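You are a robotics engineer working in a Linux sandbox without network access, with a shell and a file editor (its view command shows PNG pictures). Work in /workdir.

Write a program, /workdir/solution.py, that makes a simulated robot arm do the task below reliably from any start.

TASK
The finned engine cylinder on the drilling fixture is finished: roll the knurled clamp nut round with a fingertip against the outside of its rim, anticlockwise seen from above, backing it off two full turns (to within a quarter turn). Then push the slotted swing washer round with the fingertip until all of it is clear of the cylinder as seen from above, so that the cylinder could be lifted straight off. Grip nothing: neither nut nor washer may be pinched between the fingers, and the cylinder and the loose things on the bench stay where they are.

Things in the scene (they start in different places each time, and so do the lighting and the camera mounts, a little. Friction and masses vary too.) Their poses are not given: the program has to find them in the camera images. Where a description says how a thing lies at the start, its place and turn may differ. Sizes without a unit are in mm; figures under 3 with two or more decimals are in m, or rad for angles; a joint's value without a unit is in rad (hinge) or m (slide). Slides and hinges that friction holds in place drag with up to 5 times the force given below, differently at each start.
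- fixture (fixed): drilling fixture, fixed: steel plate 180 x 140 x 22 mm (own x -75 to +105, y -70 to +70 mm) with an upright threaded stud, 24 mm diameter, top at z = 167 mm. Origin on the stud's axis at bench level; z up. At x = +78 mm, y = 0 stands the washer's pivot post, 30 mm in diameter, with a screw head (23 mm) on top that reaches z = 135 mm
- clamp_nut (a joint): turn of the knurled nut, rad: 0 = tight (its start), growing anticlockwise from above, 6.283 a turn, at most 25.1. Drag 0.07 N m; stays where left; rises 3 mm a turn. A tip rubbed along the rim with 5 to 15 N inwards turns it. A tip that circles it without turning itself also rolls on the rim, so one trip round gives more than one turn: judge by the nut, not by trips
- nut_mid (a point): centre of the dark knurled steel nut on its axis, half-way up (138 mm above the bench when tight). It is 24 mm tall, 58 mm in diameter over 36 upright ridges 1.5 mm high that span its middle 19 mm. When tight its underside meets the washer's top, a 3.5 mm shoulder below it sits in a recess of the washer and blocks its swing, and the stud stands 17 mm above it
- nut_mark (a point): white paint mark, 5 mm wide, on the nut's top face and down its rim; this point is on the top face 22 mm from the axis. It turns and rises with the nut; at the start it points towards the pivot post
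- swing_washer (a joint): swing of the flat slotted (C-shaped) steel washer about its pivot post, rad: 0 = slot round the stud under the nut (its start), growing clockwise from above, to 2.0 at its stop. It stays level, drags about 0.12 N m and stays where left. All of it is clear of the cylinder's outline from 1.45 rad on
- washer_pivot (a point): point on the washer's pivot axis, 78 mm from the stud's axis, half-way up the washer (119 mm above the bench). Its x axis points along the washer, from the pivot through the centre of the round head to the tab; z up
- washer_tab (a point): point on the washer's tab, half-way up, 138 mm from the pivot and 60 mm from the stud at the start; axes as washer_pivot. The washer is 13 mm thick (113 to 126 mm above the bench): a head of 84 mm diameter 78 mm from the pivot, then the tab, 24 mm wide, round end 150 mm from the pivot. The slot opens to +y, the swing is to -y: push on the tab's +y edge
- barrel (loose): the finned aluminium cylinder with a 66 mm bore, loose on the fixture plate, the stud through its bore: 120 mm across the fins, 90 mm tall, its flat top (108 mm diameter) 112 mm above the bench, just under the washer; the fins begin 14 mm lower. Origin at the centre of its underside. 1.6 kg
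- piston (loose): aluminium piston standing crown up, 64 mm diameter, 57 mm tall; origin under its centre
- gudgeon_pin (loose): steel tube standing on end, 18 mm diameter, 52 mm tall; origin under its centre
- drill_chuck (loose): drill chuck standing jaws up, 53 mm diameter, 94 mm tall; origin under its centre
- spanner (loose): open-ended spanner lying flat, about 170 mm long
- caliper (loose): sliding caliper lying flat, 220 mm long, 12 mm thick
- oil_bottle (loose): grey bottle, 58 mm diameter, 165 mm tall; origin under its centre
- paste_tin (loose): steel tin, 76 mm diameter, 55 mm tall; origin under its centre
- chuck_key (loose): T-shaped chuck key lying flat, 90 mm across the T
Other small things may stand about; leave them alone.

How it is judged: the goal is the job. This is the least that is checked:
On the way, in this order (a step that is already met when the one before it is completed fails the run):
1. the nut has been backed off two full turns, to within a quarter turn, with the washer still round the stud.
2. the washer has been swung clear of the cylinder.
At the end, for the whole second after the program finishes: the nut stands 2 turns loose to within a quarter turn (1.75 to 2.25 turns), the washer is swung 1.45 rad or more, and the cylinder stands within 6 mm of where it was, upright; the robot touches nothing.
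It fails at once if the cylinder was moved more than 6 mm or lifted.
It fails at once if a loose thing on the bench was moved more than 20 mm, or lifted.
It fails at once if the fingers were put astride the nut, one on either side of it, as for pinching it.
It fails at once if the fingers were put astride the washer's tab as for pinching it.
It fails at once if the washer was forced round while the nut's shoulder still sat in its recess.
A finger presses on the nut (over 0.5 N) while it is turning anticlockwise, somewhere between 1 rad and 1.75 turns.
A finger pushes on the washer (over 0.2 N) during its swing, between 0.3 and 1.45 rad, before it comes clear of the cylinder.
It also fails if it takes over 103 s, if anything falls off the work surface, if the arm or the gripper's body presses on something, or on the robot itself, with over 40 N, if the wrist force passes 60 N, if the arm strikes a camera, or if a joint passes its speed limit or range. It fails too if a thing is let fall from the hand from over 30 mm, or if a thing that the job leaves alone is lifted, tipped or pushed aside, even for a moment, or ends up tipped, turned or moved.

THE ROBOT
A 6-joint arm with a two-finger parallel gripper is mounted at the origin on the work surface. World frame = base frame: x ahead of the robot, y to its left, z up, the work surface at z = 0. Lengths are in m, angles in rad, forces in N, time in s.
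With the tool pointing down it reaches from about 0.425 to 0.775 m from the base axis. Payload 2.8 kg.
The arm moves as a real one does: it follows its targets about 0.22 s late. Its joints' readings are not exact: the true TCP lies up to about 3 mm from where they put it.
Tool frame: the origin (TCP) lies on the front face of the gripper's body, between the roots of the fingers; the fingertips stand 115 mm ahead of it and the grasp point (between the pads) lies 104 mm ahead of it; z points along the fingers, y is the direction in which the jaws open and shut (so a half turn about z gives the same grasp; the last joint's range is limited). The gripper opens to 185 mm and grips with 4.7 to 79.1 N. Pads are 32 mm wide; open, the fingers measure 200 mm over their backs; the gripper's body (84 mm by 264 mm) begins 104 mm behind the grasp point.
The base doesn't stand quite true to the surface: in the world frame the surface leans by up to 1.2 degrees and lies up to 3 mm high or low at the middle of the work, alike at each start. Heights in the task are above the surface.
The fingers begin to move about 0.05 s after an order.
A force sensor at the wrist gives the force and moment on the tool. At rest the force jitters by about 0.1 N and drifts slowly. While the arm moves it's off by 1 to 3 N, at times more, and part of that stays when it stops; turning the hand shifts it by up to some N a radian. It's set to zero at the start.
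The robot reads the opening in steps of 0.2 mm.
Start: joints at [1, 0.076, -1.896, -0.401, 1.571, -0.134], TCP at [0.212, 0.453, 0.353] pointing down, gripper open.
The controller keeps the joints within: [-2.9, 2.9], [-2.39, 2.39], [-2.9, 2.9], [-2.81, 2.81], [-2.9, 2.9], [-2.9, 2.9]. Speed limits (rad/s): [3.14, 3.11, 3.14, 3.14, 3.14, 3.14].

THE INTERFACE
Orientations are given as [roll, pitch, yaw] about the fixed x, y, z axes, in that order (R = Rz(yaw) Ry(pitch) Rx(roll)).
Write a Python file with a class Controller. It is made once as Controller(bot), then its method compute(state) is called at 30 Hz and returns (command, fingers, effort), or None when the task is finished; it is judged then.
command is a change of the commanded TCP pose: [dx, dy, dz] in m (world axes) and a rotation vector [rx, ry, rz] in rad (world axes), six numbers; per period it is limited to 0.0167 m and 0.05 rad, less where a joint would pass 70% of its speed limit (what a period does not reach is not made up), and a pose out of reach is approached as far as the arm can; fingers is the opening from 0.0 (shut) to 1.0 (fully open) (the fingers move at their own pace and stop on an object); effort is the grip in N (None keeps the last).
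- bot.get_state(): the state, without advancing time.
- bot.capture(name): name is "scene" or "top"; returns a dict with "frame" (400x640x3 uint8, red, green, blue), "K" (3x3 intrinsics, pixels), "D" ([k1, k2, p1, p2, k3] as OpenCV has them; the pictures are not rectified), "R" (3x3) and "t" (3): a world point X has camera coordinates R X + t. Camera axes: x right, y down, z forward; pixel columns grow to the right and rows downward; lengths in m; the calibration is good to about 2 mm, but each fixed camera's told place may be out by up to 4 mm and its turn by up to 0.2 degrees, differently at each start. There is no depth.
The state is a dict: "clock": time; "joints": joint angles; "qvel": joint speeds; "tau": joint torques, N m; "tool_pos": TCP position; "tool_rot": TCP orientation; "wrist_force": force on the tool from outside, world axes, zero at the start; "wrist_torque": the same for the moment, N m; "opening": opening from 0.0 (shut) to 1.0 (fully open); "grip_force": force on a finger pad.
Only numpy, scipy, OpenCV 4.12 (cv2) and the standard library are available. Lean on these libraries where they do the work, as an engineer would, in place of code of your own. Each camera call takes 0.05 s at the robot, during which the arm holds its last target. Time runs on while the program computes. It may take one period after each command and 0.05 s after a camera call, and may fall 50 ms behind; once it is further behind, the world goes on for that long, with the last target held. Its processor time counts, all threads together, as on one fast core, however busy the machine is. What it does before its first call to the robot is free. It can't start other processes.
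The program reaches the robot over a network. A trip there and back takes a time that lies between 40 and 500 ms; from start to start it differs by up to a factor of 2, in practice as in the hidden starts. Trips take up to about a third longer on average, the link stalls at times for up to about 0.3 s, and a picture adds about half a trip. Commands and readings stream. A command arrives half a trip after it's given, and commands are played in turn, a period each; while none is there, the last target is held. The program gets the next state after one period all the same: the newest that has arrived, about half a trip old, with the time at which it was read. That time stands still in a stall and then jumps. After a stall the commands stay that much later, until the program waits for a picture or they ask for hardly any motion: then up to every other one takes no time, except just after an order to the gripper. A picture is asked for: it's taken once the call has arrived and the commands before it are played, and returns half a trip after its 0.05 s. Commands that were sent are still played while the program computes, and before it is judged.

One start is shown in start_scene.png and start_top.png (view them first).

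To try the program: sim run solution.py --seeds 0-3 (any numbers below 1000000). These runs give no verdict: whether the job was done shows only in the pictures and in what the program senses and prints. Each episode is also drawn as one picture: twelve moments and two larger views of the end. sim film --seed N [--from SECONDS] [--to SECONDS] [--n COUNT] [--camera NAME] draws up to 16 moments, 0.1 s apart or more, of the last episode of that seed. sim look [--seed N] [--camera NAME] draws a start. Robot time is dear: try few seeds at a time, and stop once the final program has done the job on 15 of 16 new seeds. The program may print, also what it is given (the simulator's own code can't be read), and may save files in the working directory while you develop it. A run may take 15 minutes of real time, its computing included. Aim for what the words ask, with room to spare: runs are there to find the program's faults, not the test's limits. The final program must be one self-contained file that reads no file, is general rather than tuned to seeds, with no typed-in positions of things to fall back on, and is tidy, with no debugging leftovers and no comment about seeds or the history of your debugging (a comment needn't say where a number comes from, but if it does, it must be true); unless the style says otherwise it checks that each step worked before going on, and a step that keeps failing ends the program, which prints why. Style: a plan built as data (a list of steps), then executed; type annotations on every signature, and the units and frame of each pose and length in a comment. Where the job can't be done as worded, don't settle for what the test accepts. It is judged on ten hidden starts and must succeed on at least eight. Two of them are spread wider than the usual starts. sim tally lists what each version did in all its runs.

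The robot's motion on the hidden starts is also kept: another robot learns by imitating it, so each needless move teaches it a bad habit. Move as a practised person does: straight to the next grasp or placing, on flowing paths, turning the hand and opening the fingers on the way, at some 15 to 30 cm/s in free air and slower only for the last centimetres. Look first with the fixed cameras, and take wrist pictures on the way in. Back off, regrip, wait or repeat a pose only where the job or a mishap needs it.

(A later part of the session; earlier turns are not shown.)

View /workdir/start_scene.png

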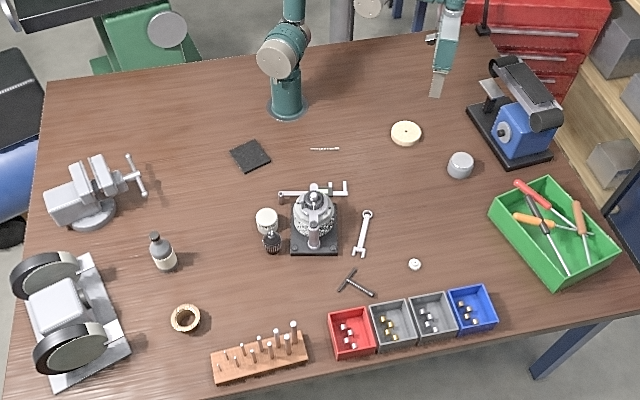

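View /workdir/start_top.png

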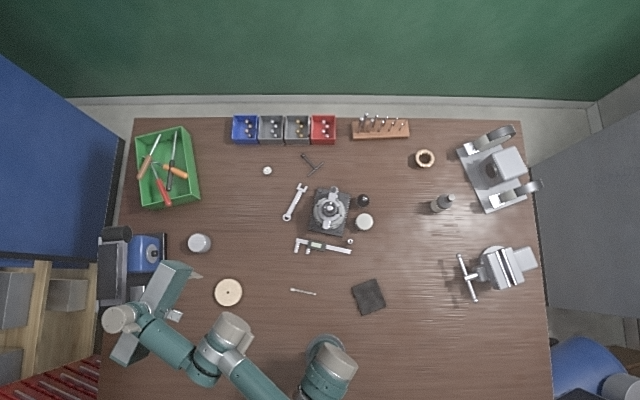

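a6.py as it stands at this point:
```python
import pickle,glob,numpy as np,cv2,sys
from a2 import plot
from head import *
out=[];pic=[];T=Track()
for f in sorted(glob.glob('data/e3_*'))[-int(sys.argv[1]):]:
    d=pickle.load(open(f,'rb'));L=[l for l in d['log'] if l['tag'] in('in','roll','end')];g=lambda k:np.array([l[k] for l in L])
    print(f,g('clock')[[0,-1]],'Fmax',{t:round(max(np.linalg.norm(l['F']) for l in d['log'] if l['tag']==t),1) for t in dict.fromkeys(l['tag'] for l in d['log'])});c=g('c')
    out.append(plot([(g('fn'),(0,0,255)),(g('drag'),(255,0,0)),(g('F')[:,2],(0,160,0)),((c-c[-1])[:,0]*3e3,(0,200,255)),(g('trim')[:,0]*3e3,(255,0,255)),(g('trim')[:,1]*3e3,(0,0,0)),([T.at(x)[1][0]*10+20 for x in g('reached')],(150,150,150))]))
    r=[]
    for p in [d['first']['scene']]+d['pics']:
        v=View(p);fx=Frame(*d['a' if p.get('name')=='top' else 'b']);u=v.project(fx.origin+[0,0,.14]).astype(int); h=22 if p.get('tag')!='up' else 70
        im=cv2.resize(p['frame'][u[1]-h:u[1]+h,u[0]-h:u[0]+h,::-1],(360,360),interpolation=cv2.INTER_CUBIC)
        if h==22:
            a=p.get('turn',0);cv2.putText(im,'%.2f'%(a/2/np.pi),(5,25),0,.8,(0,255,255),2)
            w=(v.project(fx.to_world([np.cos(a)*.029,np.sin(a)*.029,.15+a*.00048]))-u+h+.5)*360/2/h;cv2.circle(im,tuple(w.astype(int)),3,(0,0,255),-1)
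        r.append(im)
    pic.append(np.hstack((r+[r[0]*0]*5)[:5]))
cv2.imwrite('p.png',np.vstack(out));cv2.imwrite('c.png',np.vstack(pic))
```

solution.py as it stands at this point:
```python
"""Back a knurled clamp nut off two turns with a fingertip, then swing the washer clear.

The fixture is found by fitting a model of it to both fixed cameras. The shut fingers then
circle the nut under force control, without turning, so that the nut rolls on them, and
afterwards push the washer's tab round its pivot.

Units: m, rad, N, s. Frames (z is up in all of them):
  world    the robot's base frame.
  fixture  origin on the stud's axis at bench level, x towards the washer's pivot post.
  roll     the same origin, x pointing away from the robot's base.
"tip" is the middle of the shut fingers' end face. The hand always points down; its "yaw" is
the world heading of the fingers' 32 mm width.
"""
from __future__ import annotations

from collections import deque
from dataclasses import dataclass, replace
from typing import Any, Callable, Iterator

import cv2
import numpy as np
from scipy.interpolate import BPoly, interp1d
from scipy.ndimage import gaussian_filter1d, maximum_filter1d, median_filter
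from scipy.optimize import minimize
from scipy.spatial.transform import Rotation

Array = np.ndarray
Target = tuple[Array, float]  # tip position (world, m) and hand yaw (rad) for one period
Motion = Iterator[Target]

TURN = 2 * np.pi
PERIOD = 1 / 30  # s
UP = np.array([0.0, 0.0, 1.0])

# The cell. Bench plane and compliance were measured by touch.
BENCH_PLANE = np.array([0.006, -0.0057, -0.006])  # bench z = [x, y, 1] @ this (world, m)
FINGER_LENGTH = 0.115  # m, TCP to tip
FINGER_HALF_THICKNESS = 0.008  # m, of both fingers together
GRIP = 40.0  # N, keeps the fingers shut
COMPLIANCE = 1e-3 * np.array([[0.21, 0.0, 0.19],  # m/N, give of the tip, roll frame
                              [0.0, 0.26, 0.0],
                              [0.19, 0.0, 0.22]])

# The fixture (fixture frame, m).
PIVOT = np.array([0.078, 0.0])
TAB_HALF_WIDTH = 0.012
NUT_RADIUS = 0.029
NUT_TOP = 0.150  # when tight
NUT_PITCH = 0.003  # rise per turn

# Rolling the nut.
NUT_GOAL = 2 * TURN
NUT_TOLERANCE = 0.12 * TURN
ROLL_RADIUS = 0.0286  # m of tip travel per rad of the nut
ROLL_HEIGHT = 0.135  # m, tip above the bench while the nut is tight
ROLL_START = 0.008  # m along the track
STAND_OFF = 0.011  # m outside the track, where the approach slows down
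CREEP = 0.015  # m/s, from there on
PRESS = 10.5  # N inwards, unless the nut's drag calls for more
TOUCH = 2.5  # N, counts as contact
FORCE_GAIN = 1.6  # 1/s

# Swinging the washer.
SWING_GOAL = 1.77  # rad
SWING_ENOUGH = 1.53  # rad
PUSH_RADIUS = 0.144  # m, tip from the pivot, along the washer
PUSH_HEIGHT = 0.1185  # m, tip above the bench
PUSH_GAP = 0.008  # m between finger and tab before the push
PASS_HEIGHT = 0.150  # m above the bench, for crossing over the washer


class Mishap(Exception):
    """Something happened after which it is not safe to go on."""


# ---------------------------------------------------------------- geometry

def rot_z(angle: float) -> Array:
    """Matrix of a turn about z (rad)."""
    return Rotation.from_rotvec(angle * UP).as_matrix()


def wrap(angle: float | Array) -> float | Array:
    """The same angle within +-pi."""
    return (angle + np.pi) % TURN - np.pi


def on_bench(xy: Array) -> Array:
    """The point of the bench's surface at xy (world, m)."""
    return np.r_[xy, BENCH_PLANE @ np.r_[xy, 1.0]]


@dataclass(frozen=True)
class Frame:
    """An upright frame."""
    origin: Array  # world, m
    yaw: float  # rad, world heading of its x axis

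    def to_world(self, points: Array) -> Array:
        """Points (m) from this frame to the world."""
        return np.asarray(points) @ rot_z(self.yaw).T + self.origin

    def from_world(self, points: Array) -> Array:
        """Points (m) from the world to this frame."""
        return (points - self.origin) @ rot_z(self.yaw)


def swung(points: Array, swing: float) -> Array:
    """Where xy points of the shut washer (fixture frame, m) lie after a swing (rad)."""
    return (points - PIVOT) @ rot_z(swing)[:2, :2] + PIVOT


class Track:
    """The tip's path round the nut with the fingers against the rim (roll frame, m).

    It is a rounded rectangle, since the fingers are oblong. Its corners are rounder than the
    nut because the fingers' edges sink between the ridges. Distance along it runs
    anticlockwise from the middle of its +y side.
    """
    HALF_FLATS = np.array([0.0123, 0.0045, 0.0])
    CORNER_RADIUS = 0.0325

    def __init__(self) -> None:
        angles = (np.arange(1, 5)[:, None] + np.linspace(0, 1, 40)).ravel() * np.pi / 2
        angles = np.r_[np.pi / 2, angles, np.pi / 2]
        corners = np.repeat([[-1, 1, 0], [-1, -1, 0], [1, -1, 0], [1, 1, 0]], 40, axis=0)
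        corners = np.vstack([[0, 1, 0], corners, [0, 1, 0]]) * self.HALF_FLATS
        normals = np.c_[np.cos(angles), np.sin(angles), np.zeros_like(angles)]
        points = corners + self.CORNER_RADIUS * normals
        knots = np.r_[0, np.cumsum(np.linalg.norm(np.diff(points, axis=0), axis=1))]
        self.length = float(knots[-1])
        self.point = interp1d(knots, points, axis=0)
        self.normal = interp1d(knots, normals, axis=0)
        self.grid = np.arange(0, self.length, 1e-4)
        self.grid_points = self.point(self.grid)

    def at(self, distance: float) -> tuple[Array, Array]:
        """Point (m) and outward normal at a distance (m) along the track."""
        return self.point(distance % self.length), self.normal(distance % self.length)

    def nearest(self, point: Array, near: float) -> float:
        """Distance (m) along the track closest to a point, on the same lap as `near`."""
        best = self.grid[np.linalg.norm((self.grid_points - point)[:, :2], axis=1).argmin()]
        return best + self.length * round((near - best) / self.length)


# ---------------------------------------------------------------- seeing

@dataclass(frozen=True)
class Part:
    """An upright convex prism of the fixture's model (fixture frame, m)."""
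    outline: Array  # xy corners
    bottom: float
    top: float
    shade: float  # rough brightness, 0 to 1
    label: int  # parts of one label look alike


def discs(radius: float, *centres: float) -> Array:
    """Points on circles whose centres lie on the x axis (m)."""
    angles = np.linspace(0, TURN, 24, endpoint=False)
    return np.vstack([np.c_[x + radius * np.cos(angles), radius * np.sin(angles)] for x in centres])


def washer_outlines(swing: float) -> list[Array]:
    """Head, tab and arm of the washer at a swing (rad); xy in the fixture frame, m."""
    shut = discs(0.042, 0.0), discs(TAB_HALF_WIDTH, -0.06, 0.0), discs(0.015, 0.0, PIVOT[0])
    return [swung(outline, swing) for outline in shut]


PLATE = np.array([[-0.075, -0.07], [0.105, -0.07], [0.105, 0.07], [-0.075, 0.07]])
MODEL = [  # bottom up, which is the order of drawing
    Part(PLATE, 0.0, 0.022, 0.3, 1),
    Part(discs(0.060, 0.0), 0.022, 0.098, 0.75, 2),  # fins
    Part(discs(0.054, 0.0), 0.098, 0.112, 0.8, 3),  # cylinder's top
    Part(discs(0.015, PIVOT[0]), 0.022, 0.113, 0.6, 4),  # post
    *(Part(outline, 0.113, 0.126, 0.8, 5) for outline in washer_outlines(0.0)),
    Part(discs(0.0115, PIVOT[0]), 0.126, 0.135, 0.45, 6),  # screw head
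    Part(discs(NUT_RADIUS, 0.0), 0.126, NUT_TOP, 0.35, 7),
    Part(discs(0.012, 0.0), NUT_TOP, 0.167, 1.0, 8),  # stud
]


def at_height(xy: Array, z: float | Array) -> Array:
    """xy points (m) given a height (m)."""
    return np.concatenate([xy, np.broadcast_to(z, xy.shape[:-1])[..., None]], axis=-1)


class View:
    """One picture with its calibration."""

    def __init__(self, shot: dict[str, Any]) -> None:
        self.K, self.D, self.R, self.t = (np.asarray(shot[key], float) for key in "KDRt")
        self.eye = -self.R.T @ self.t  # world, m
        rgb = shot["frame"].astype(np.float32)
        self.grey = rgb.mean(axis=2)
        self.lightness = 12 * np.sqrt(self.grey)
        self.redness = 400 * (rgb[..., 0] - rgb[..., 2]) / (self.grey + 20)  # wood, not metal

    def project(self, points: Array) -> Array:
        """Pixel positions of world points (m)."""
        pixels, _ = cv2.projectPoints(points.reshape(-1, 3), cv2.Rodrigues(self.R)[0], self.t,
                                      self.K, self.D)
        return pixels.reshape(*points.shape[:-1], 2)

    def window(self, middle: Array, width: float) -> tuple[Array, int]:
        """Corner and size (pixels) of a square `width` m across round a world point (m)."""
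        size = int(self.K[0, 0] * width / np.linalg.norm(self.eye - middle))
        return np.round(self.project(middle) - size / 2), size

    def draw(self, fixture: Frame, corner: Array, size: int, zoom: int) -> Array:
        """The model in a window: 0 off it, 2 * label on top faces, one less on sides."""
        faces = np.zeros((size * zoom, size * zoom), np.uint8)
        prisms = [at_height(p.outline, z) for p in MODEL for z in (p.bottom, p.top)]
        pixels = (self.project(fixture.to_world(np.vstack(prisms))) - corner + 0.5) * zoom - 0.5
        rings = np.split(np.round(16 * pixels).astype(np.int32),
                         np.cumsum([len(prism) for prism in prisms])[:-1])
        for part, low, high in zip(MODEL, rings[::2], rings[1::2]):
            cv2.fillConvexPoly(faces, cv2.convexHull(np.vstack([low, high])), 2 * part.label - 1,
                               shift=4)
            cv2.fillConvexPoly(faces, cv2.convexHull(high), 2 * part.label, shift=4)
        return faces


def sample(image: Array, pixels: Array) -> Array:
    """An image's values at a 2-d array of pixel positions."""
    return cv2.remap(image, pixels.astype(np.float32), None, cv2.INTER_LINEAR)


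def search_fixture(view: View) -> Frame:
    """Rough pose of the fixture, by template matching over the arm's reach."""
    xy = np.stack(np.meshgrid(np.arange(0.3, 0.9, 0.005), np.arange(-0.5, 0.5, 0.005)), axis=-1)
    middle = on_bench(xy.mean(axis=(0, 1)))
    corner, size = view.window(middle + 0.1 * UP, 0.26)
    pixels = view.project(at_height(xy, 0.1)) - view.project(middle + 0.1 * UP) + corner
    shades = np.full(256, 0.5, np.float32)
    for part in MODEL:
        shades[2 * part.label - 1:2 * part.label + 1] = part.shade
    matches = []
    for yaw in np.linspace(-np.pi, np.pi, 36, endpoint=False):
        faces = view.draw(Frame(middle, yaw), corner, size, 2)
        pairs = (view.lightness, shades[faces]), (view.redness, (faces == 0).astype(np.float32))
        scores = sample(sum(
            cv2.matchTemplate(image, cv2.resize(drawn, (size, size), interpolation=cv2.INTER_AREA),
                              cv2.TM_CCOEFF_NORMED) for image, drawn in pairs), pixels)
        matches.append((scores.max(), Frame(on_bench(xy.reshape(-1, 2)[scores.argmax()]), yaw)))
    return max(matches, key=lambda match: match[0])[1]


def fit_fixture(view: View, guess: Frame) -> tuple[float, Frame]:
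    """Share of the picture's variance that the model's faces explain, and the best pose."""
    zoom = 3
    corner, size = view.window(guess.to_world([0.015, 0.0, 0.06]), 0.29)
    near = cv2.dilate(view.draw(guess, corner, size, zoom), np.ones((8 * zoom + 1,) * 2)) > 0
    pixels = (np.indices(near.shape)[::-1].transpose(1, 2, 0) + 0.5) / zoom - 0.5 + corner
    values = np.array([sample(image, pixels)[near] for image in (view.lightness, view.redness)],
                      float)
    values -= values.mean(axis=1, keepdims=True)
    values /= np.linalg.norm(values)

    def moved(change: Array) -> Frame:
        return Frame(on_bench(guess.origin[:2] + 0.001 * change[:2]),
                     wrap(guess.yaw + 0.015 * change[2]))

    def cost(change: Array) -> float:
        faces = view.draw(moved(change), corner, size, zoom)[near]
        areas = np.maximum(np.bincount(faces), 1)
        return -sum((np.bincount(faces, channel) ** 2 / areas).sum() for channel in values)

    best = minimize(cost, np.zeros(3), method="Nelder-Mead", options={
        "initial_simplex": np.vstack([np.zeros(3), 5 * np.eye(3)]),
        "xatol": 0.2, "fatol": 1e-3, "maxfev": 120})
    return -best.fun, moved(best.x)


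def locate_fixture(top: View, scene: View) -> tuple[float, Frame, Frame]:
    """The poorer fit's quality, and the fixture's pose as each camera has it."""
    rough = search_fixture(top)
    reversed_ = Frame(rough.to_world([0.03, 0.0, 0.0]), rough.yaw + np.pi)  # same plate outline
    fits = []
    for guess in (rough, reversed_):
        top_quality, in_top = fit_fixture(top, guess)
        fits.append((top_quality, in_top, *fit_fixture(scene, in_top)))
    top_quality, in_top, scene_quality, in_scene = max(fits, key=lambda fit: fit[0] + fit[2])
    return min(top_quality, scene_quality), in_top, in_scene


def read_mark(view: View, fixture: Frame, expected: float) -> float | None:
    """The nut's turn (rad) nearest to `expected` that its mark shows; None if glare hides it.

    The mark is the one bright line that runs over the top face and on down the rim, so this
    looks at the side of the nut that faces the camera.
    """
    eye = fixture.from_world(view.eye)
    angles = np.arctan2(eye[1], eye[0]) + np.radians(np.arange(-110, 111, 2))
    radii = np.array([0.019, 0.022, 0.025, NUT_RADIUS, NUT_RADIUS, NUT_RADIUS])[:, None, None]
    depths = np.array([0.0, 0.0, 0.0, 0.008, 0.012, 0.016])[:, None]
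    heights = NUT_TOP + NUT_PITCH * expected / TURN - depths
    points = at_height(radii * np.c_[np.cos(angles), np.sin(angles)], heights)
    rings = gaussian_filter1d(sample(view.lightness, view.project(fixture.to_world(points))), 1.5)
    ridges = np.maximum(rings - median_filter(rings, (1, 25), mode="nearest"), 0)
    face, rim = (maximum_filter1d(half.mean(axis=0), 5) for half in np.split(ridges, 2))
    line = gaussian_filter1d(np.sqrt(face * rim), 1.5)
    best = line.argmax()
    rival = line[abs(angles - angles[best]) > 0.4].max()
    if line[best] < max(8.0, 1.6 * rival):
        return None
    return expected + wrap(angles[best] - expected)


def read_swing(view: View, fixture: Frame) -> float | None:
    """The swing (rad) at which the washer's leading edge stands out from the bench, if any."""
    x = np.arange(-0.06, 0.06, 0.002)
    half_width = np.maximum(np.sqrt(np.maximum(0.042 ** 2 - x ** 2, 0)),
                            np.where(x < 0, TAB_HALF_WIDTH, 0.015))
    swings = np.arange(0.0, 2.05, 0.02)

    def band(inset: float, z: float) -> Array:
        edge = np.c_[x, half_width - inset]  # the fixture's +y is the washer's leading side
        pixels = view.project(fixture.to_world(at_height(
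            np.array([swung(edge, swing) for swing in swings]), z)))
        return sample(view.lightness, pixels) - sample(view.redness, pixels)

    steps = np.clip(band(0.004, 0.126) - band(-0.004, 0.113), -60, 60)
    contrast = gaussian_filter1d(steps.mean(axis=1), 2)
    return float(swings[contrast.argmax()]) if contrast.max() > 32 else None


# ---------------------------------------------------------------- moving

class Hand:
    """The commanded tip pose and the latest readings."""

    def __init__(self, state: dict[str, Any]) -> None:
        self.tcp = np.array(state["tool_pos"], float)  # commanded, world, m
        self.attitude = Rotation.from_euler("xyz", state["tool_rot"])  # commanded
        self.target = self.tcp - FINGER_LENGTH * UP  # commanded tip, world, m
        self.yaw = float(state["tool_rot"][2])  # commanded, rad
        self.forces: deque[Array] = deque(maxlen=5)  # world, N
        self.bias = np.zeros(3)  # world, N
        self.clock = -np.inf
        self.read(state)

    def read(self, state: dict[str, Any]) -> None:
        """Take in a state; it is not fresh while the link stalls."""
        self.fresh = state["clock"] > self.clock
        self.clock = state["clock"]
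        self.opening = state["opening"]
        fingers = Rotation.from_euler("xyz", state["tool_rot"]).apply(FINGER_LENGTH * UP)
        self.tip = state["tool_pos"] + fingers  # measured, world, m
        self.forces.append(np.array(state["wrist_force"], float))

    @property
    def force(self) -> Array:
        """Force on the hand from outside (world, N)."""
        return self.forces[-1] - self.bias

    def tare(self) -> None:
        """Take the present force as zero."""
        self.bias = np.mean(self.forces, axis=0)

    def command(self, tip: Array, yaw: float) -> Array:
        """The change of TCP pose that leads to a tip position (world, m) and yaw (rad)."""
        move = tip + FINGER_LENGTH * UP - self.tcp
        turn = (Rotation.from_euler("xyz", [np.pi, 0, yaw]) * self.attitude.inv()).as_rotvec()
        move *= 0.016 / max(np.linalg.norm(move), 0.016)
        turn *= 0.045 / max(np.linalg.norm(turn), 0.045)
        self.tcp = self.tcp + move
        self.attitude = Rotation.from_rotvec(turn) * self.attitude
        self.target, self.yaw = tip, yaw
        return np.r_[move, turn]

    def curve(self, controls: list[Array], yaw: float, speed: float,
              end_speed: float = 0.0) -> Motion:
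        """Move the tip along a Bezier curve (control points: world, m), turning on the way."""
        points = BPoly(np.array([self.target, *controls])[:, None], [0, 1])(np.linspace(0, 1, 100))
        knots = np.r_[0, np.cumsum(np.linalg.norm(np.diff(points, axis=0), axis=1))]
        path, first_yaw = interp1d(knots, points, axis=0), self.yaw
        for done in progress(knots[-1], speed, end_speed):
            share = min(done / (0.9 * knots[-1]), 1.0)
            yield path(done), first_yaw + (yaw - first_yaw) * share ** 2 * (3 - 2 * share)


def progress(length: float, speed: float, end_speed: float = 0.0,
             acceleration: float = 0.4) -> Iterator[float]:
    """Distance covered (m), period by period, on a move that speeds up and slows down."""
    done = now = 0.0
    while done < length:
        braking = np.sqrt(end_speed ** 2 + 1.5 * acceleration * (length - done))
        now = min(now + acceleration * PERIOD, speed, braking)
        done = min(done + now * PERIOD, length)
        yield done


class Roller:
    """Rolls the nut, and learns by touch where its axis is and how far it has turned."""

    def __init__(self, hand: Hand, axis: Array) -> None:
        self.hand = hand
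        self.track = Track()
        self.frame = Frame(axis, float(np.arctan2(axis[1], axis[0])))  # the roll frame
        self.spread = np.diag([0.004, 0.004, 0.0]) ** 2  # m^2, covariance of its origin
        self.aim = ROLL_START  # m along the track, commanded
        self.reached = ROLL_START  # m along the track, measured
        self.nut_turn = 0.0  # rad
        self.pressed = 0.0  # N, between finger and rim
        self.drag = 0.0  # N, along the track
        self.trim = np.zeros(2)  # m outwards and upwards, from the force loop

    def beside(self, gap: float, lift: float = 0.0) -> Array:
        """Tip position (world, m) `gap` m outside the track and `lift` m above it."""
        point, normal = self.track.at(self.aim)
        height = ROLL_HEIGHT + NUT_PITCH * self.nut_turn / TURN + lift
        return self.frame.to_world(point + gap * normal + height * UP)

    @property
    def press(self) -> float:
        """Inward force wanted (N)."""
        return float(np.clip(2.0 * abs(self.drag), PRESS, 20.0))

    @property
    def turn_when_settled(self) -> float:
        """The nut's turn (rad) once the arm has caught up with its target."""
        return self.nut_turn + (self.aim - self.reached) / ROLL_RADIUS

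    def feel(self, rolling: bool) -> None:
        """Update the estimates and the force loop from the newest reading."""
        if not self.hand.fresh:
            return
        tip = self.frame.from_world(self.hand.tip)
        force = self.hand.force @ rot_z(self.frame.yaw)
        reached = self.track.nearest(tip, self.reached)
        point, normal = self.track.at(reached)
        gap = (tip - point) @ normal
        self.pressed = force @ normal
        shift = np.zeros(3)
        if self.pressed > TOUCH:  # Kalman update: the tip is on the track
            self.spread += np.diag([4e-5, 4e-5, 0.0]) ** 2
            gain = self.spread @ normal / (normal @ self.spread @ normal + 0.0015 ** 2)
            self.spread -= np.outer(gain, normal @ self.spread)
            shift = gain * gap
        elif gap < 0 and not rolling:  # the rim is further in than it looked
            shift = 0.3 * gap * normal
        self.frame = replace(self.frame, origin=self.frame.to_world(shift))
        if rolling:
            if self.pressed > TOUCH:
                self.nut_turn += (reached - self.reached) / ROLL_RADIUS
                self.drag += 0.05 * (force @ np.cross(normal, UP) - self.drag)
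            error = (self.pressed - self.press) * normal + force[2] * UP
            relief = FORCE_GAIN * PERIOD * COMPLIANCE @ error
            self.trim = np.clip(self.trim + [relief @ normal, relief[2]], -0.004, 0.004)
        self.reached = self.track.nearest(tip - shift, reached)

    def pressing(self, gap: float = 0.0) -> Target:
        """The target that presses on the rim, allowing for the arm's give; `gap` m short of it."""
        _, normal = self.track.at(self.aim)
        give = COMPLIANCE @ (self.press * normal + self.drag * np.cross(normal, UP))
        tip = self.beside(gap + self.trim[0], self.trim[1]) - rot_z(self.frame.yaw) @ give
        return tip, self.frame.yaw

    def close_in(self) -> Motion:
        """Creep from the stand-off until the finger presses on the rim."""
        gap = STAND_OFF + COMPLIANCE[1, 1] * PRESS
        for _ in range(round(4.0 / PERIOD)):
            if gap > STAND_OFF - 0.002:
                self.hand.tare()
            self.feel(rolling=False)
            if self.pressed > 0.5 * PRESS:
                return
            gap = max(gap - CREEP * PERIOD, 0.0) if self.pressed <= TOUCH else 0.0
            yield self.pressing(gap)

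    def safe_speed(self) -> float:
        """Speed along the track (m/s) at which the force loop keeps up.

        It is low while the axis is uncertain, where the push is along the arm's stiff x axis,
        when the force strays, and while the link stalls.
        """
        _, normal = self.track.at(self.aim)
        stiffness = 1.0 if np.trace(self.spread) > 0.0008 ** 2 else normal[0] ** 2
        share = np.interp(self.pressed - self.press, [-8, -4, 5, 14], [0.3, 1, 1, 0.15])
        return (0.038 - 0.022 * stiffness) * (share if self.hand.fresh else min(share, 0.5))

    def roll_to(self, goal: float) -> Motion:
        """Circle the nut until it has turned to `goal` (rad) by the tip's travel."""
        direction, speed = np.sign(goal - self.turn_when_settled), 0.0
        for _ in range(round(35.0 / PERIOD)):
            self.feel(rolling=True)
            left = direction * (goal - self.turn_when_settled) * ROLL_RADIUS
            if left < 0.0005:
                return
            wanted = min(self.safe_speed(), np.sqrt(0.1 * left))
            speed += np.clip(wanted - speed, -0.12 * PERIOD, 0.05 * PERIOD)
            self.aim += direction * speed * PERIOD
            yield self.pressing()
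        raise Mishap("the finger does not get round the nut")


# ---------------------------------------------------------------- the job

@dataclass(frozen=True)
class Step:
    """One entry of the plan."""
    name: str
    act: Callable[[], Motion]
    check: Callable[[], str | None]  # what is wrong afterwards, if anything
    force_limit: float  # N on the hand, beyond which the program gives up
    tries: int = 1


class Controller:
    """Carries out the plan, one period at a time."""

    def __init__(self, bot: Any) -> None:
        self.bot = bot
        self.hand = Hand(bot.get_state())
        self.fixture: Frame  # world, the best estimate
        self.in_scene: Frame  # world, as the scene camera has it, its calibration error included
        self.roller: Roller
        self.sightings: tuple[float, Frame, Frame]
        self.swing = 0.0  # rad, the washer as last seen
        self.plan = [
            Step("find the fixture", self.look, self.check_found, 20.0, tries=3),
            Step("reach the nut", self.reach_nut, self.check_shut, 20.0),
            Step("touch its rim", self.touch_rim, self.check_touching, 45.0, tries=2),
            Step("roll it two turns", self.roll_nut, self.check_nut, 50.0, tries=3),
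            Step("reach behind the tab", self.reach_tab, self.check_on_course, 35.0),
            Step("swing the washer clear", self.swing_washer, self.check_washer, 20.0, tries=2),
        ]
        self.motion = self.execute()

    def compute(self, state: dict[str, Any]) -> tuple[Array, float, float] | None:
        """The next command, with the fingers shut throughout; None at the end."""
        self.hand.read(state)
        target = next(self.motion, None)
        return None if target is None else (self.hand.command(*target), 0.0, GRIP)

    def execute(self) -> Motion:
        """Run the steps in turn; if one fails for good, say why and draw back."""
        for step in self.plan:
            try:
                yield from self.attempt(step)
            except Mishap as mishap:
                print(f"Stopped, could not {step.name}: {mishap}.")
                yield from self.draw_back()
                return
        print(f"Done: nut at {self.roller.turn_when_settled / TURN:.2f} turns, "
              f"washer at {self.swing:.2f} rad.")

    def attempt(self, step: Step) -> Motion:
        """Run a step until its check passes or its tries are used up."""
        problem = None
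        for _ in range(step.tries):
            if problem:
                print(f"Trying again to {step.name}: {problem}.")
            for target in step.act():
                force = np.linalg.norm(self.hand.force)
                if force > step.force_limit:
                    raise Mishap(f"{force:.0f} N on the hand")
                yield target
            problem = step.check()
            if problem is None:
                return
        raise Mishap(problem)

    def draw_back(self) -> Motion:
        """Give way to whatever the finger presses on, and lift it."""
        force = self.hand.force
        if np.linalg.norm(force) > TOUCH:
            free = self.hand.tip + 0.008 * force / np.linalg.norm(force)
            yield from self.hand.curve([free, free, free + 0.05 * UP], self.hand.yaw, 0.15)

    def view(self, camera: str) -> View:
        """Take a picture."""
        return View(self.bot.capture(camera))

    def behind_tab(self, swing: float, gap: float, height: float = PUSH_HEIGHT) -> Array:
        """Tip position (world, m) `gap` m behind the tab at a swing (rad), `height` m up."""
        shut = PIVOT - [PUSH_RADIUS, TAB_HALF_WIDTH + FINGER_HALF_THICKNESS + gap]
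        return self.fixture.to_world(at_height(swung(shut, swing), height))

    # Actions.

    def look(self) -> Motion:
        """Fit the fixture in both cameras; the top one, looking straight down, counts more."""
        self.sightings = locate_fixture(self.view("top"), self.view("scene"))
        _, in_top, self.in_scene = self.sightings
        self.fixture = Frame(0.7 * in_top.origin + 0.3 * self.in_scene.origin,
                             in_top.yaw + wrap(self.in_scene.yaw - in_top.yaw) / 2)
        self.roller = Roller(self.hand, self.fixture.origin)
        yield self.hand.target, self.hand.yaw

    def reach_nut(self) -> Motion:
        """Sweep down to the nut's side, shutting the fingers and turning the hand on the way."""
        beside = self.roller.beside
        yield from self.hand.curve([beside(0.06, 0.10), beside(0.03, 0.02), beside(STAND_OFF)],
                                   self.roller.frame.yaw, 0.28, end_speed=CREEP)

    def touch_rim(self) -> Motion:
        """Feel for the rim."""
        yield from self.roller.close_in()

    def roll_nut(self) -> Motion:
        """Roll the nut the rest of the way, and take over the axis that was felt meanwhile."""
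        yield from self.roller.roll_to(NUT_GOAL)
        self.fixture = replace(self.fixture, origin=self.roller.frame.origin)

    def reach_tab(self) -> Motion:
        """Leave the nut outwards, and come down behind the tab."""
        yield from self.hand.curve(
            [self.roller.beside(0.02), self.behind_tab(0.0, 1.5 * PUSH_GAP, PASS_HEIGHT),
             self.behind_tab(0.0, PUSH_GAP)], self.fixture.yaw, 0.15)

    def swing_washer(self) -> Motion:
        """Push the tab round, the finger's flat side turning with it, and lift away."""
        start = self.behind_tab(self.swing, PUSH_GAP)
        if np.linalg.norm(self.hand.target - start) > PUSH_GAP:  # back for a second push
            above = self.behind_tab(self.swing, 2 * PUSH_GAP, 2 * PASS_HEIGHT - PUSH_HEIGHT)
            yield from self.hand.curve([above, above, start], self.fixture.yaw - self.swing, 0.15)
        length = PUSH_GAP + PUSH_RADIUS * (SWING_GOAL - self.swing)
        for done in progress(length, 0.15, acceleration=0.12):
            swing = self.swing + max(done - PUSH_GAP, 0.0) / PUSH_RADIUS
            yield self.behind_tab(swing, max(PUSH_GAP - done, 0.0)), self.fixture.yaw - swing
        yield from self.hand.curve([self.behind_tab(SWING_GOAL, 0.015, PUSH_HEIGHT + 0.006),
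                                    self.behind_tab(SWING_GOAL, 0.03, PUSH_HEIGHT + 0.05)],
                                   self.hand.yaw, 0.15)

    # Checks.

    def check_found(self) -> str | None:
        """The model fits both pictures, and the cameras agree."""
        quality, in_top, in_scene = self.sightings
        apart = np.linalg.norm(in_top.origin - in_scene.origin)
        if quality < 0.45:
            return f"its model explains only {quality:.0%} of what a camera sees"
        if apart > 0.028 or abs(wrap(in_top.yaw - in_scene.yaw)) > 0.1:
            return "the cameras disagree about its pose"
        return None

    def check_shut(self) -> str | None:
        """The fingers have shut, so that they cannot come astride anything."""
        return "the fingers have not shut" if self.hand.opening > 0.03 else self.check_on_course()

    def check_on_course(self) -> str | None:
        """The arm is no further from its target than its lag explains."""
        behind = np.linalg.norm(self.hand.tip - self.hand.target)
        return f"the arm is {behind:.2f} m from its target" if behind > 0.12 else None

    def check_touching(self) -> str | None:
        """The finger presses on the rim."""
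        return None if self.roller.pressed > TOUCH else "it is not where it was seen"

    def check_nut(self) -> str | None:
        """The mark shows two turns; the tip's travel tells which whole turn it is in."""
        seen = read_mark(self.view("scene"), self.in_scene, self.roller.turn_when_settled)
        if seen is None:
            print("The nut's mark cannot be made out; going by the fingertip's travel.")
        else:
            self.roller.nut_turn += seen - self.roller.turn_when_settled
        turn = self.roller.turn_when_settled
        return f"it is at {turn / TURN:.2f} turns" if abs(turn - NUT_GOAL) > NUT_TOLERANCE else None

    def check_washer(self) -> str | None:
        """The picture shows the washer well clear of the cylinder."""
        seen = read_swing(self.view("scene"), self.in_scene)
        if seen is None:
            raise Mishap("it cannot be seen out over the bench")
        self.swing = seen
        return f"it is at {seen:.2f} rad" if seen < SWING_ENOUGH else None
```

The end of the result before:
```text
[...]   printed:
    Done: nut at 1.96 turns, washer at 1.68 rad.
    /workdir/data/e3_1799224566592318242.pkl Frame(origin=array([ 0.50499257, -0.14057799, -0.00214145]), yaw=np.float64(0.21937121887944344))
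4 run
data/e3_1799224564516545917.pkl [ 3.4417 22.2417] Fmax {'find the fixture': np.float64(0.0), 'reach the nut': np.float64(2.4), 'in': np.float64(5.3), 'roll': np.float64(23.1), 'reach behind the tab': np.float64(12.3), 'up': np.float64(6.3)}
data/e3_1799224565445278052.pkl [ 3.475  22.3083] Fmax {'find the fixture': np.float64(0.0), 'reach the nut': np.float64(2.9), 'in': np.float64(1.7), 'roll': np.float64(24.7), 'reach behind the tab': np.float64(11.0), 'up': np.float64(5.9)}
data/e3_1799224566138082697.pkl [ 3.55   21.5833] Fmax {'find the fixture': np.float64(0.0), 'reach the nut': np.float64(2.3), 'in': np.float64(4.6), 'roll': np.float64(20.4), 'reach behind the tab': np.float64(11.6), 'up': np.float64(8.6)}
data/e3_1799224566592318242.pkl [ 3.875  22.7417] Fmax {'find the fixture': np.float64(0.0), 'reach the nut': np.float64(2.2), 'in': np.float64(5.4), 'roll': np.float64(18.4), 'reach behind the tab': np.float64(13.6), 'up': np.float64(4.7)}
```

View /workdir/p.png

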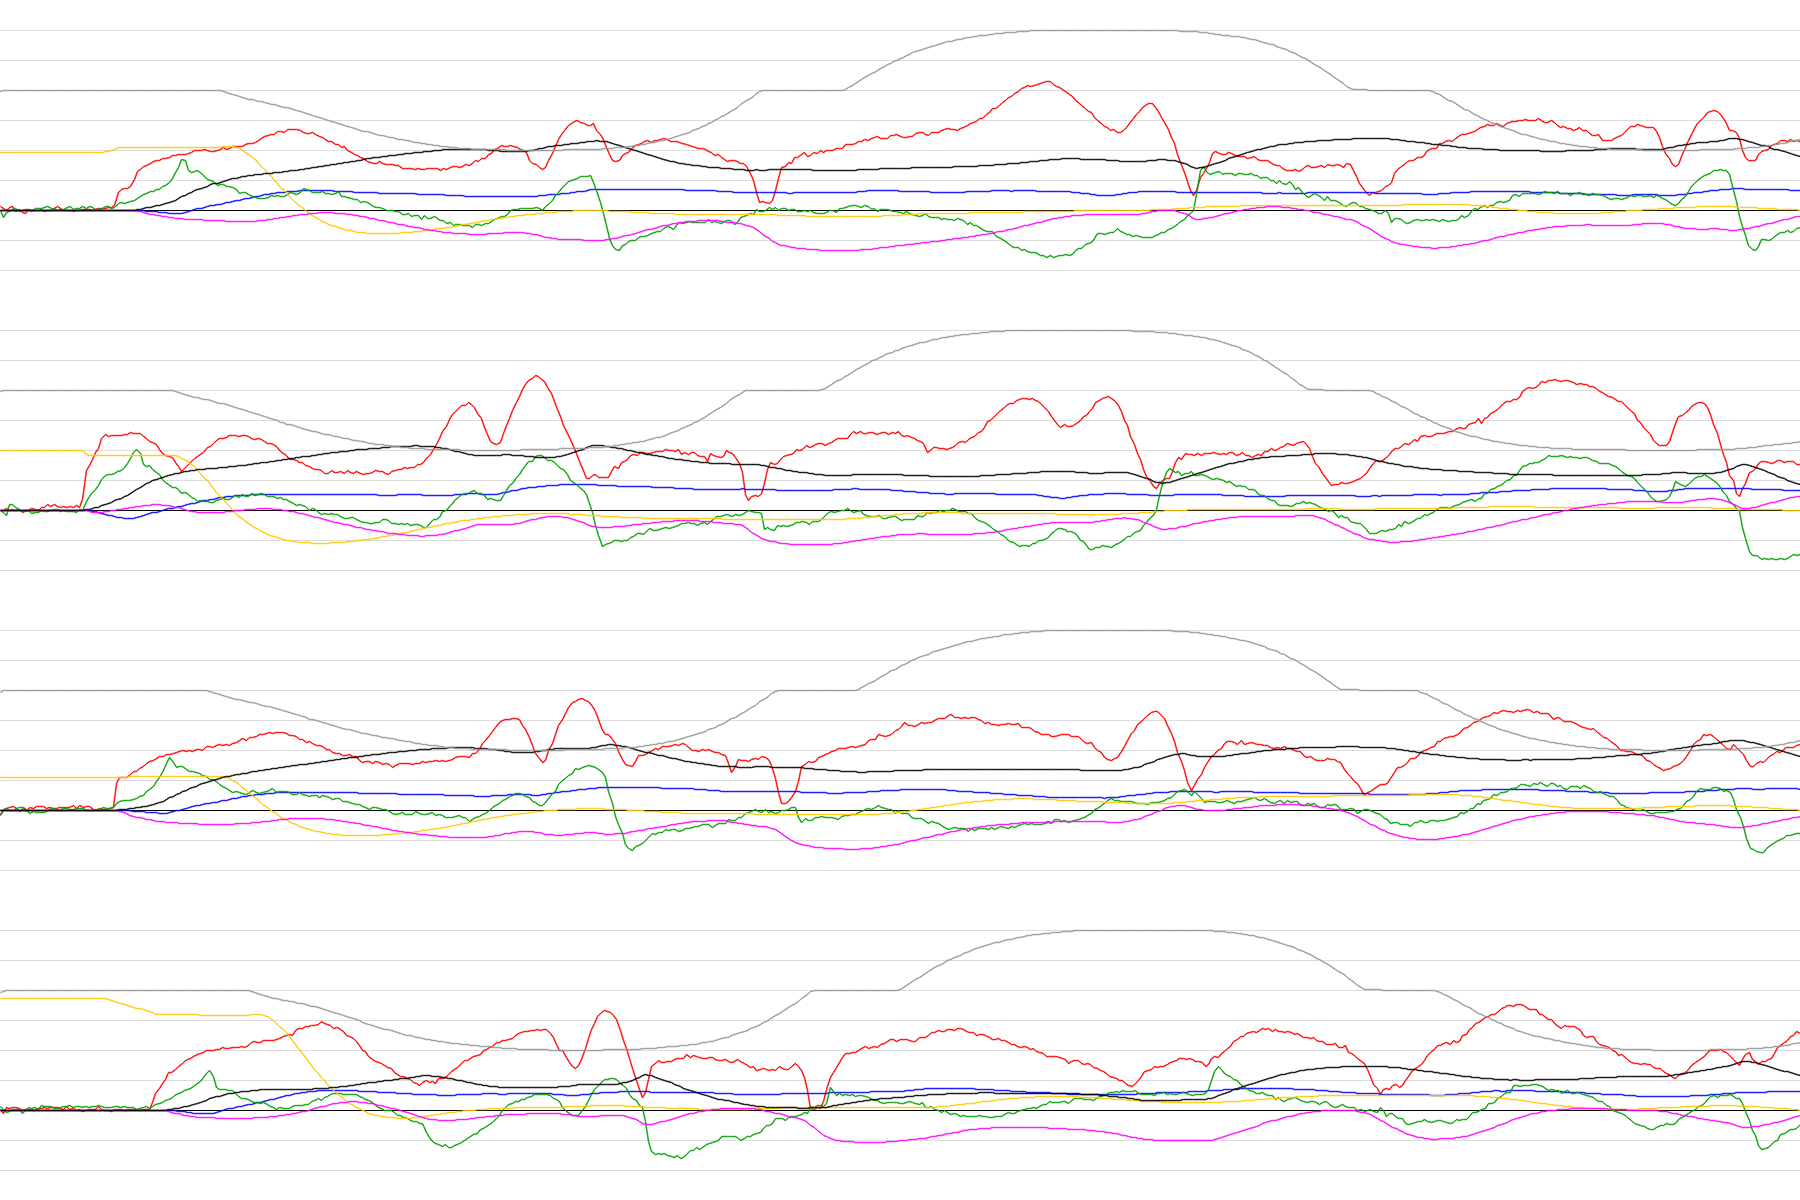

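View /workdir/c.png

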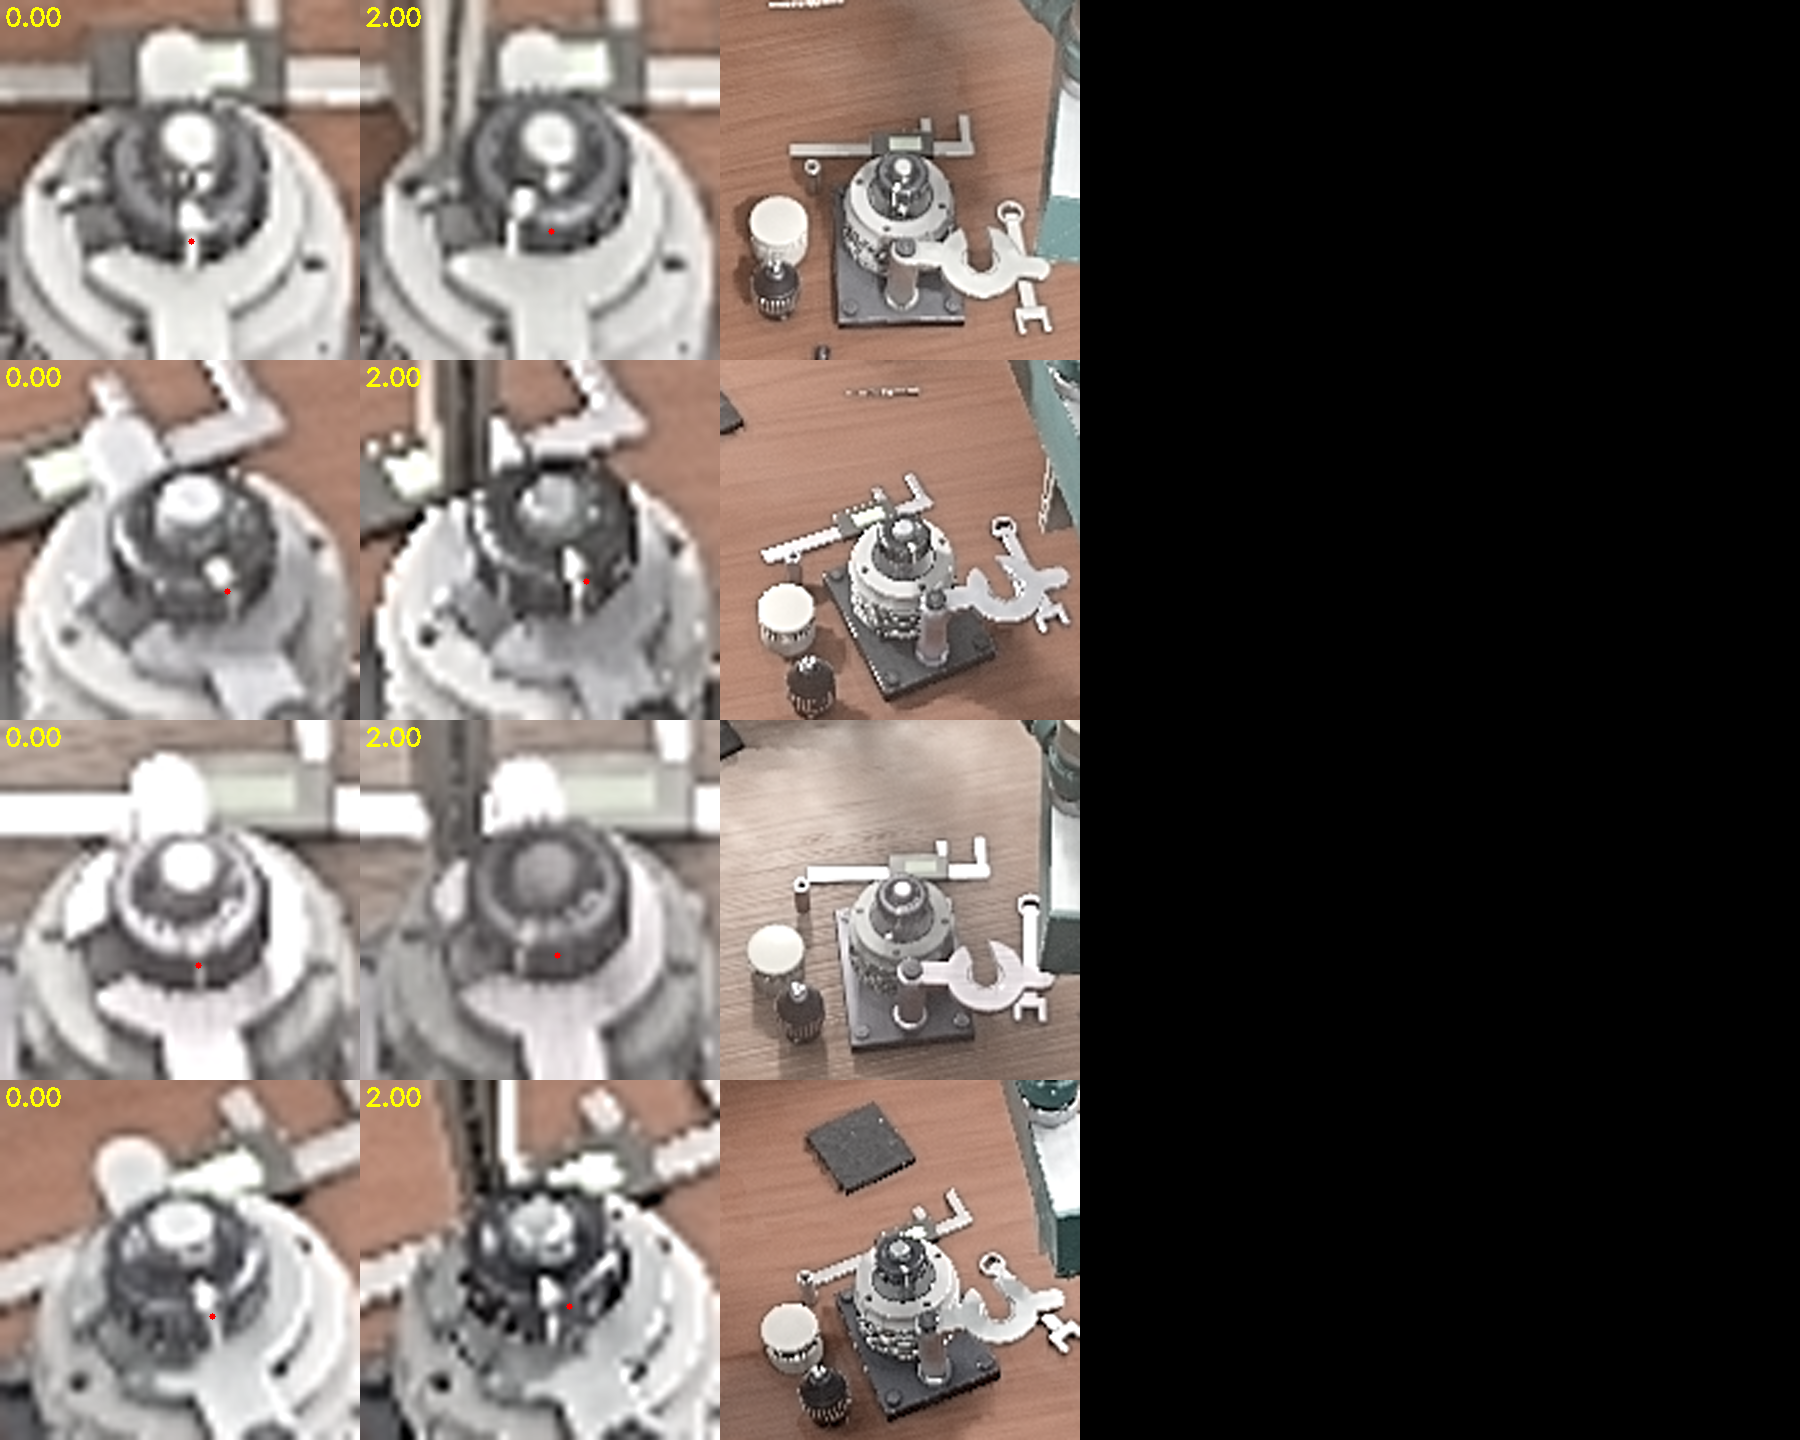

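```bash
cd /workdir; python3 - <<'E'
s=open('solution.py').read()
def rp(a,b):
    global s
    assert s.count(a)==1,a
    s=s.replace(a,b)
rp('ROLL_RADIUS = 0.0286','ROLL_RADIUS = 0.0292')
rp('max(8.0, 1.6 * rival)','max(12.0, 1.6 * rival)')
rp('self.check_touching, 45.0, tries=2)','self.check_touching, 45.0)')
rp('self.check_on_course, 35.0','self.check_on_course, 40.0')
rp("GRIP = 40.0  # N, keeps the fingers shut\n","GRIP = 40.0  # N, keeps the fingers shut\nSHUT = 0.03  # largest opening (0 to 1) that counts as shut\nWRIST_TURN = 2.7  # rad, most that the hand is turned clockwise from the tip's bearing\n")
rp("        self.bias = np.zeros(3)","        self.trail = deque([self.target], maxlen=60)  # recent targets, world, m\n        self.bias = np.zeros(3)")
rp("        self.target, self.yaw = tip, yaw\n","        self.target, self.yaw = tip, yaw\n        self.trail.append(tip)\n")
rp('''        """The arm is no further from its target than its lag explains."""
        behind = np.linalg.norm(self.hand.tip - self.hand.target)
        return f"the arm is {behind:.2f} m from its target" if behind > 0.12 else None''','''        """The tip, which lags, is on the path that was commanded."""
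        off = np.linalg.norm(np.array(self.hand.trail) - self.hand.tip, axis=1).min()
        return f"the tip is {off:.3f} m off its path" if off > 0.025 else None''')
rp('self.hand.opening > 0.03','self.hand.opening > SHUT')
rp('''0.28, end_speed=CREEP)
''','''0.28, end_speed=CREEP)
        for _ in range(round(1.5 / PERIOD)):
            if self.hand.opening <= SHUT:
                return
            yield self.hand.target, self.hand.yaw
''')
rp("        self.pressed = 0.0  # N","        self.gap = np.inf  # m, measured tip outside the track\n        self.pressed = 0.0  # N")
rp("        gap = (tip - point) @ normal\n","        self.gap = (tip - point) @ normal\n")
rp("shift = gain * gap","shift = gain * self.gap")
rp("elif gap < 0 and","elif self.gap < 0 and")
rp("shift = 0.3 * gap * normal","shift = 0.3 * self.gap * normal")
rp("            if gap > STAND_OFF - 0.002:\n","            if self.gap > STAND_OFF:\n")
rp('''            yield self.behind_tab(swing, max(PUSH_GAP - done, 0.0)), self.fixture.yaw - swing
''','''            tip = self.behind_tab(swing, max(PUSH_GAP - done, 0.0))
            yield tip, max(self.fixture.yaw - swing, np.arctan2(tip[1], tip[0]) - WRIST_TURN)
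''')
rp("Carries out the plan, one period at a time.","Carries out the plan, one period at a time.")
rp("self.sightings: tuple[float, Frame, Frame]","self.sightings: tuple[float, Frame, Frame]  # see locate_fixture")
rp('''fixture's pose as each camera has it.''','''fixture's pose (world) as each camera has it.''')
rp('''    return min(top_quality, scene_quality), in_top, in_scene''','''    return min(top_quality, scene_quality), in_top, in_scene''')
open('solution.py','w').write(s)
E
cat > inj.py <<'E'

_D=Controller
class Controller(_D):
    n=0;m=0
    def roll_nut(s):
        if not s.n: s.roller.nut_turn=(0.2 if s.fixture.origin[1]>0 else -0.17)*TURN
        s.n+=1; yield from super().roll_nut()
    def swing_washer(s):
        global SWING_GOAL
        SWING_GOAL=1.77 if s.m else 1.35; s.m+=1
        yield from super().swing_washer()
E
cat solution.py dev_.py inj.py > devi.py; sim run devi.py --seeds 10-11 | grep -v drawn; python3 a6.py 2; python3 - <<'E'
import pickle,glob,numpy as np
np.set_printoptions(precision=2,suppress=True)
for f in sorted(glob.glob('/workdir/data/e3_*')):
    L=pickle.load(open(f,'rb'))['log'];l=max(L,key=lambda l:np.hypot(*l['tip'][:2]));print('%.3f'%np.hypot(*l['tip'][:2]),l['joints'],max(l['joints'][5] for l in L))
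E
```

View /workdir/c.png

```text
seed 10: ran (33.87 s, 0.38 s of it while the program computed)
  peaks (forces smoothed over 0.04 s; joint_speed as a share of its limit): {'wrist_N': 22.65, 'joint_speed': 0.38}
  printed:
    The nut's mark cannot be made out; going by the fingertip's travel.
    Trying again to swing the washer clear: it is at 1.28 rad.
    Done: nut at 2.00 turns, washer at 1.72 rad.
    /workdir/data/e3_1799224666107582521.pkl Frame(origin=array([ 0.47002426, -0.0937866 , -0.00264363]), yaw=np.float64(-0.2926208037831217))
seed 11: ran (32.6 s, 0.4 s of it while the program computed)
  peaks (forces smoothed over 0.04 s; joint_speed as a share of its limit): {'wrist_N': 22.26, 'joint_speed': 0.42}
  printed:
    Trying again to roll it two turns: it is at 1.75 turns.
    Trying again to swing the washer clear: it is at 1.30 rad.
    Done: nut at 2.01 turns, washer at 1.72 rad.
    /workdir/data/e3_1799224666444826922.pkl Frame(origin=array([ 0.48917984,  0.0773814 , -0.00351526]), yaw=np.float64(-0.3748391211502231))
2 run
data/e3_1799224666107582521.pkl [ 3.6333 24.0667] Fmax {'find the fixture': np.float64(0.0), 'reach the nut': np.float64(2.4), 'in': np.float64(4.9), 'roll': np.float64(22.9), 'reach behind the tab': np.float64(7.8), 'up': np.float64(5.0)}
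data/e3_1799224666444826922.pkl [ 3.2333 22.675 ] Fmax {'find the fixture': np.float64(0.0), 'reach the nut': np.float64(3.3), 'in': np.float64(2.0), 'roll': np.float64(22.3), 'reach behind the tab': np.float64(11.9), 'up': np.float64(4.5)}
0.642 [-0.02  0.6  -1.62 -0.65  1.57  1.64] 1.6492889147799081
0.654 [ 0.29  0.63 -1.57 -0.63  1.57  2.19] 2.2199130514389123
0.668 [-0.01  0.66 -1.5  -0.59  1.57  2.05] 2.0710258813349234
0.763 [ 0.21  0.91 -1.   -0.34  1.57  2.19] 2.214758892717865
0.651 [ 0.21  0.62 -1.58 -0.63  1.57  1.74] 1.7569601543883284
0.730 [ 0.13  0.81 -1.2  -0.44  1.57  1.99] 2.0086578562421056
0.570 [-0.4   0.4  -1.89 -0.73  1.57 -0.13] 1.4643800127633364
0.594 [-0.08  0.5  -1.81 -0.74  1.57  1.98] 1.9981528525395889
0.648 [ 0.18  0.61 -1.6  -0.64  1.57  2.32] 2.343830343719211
```

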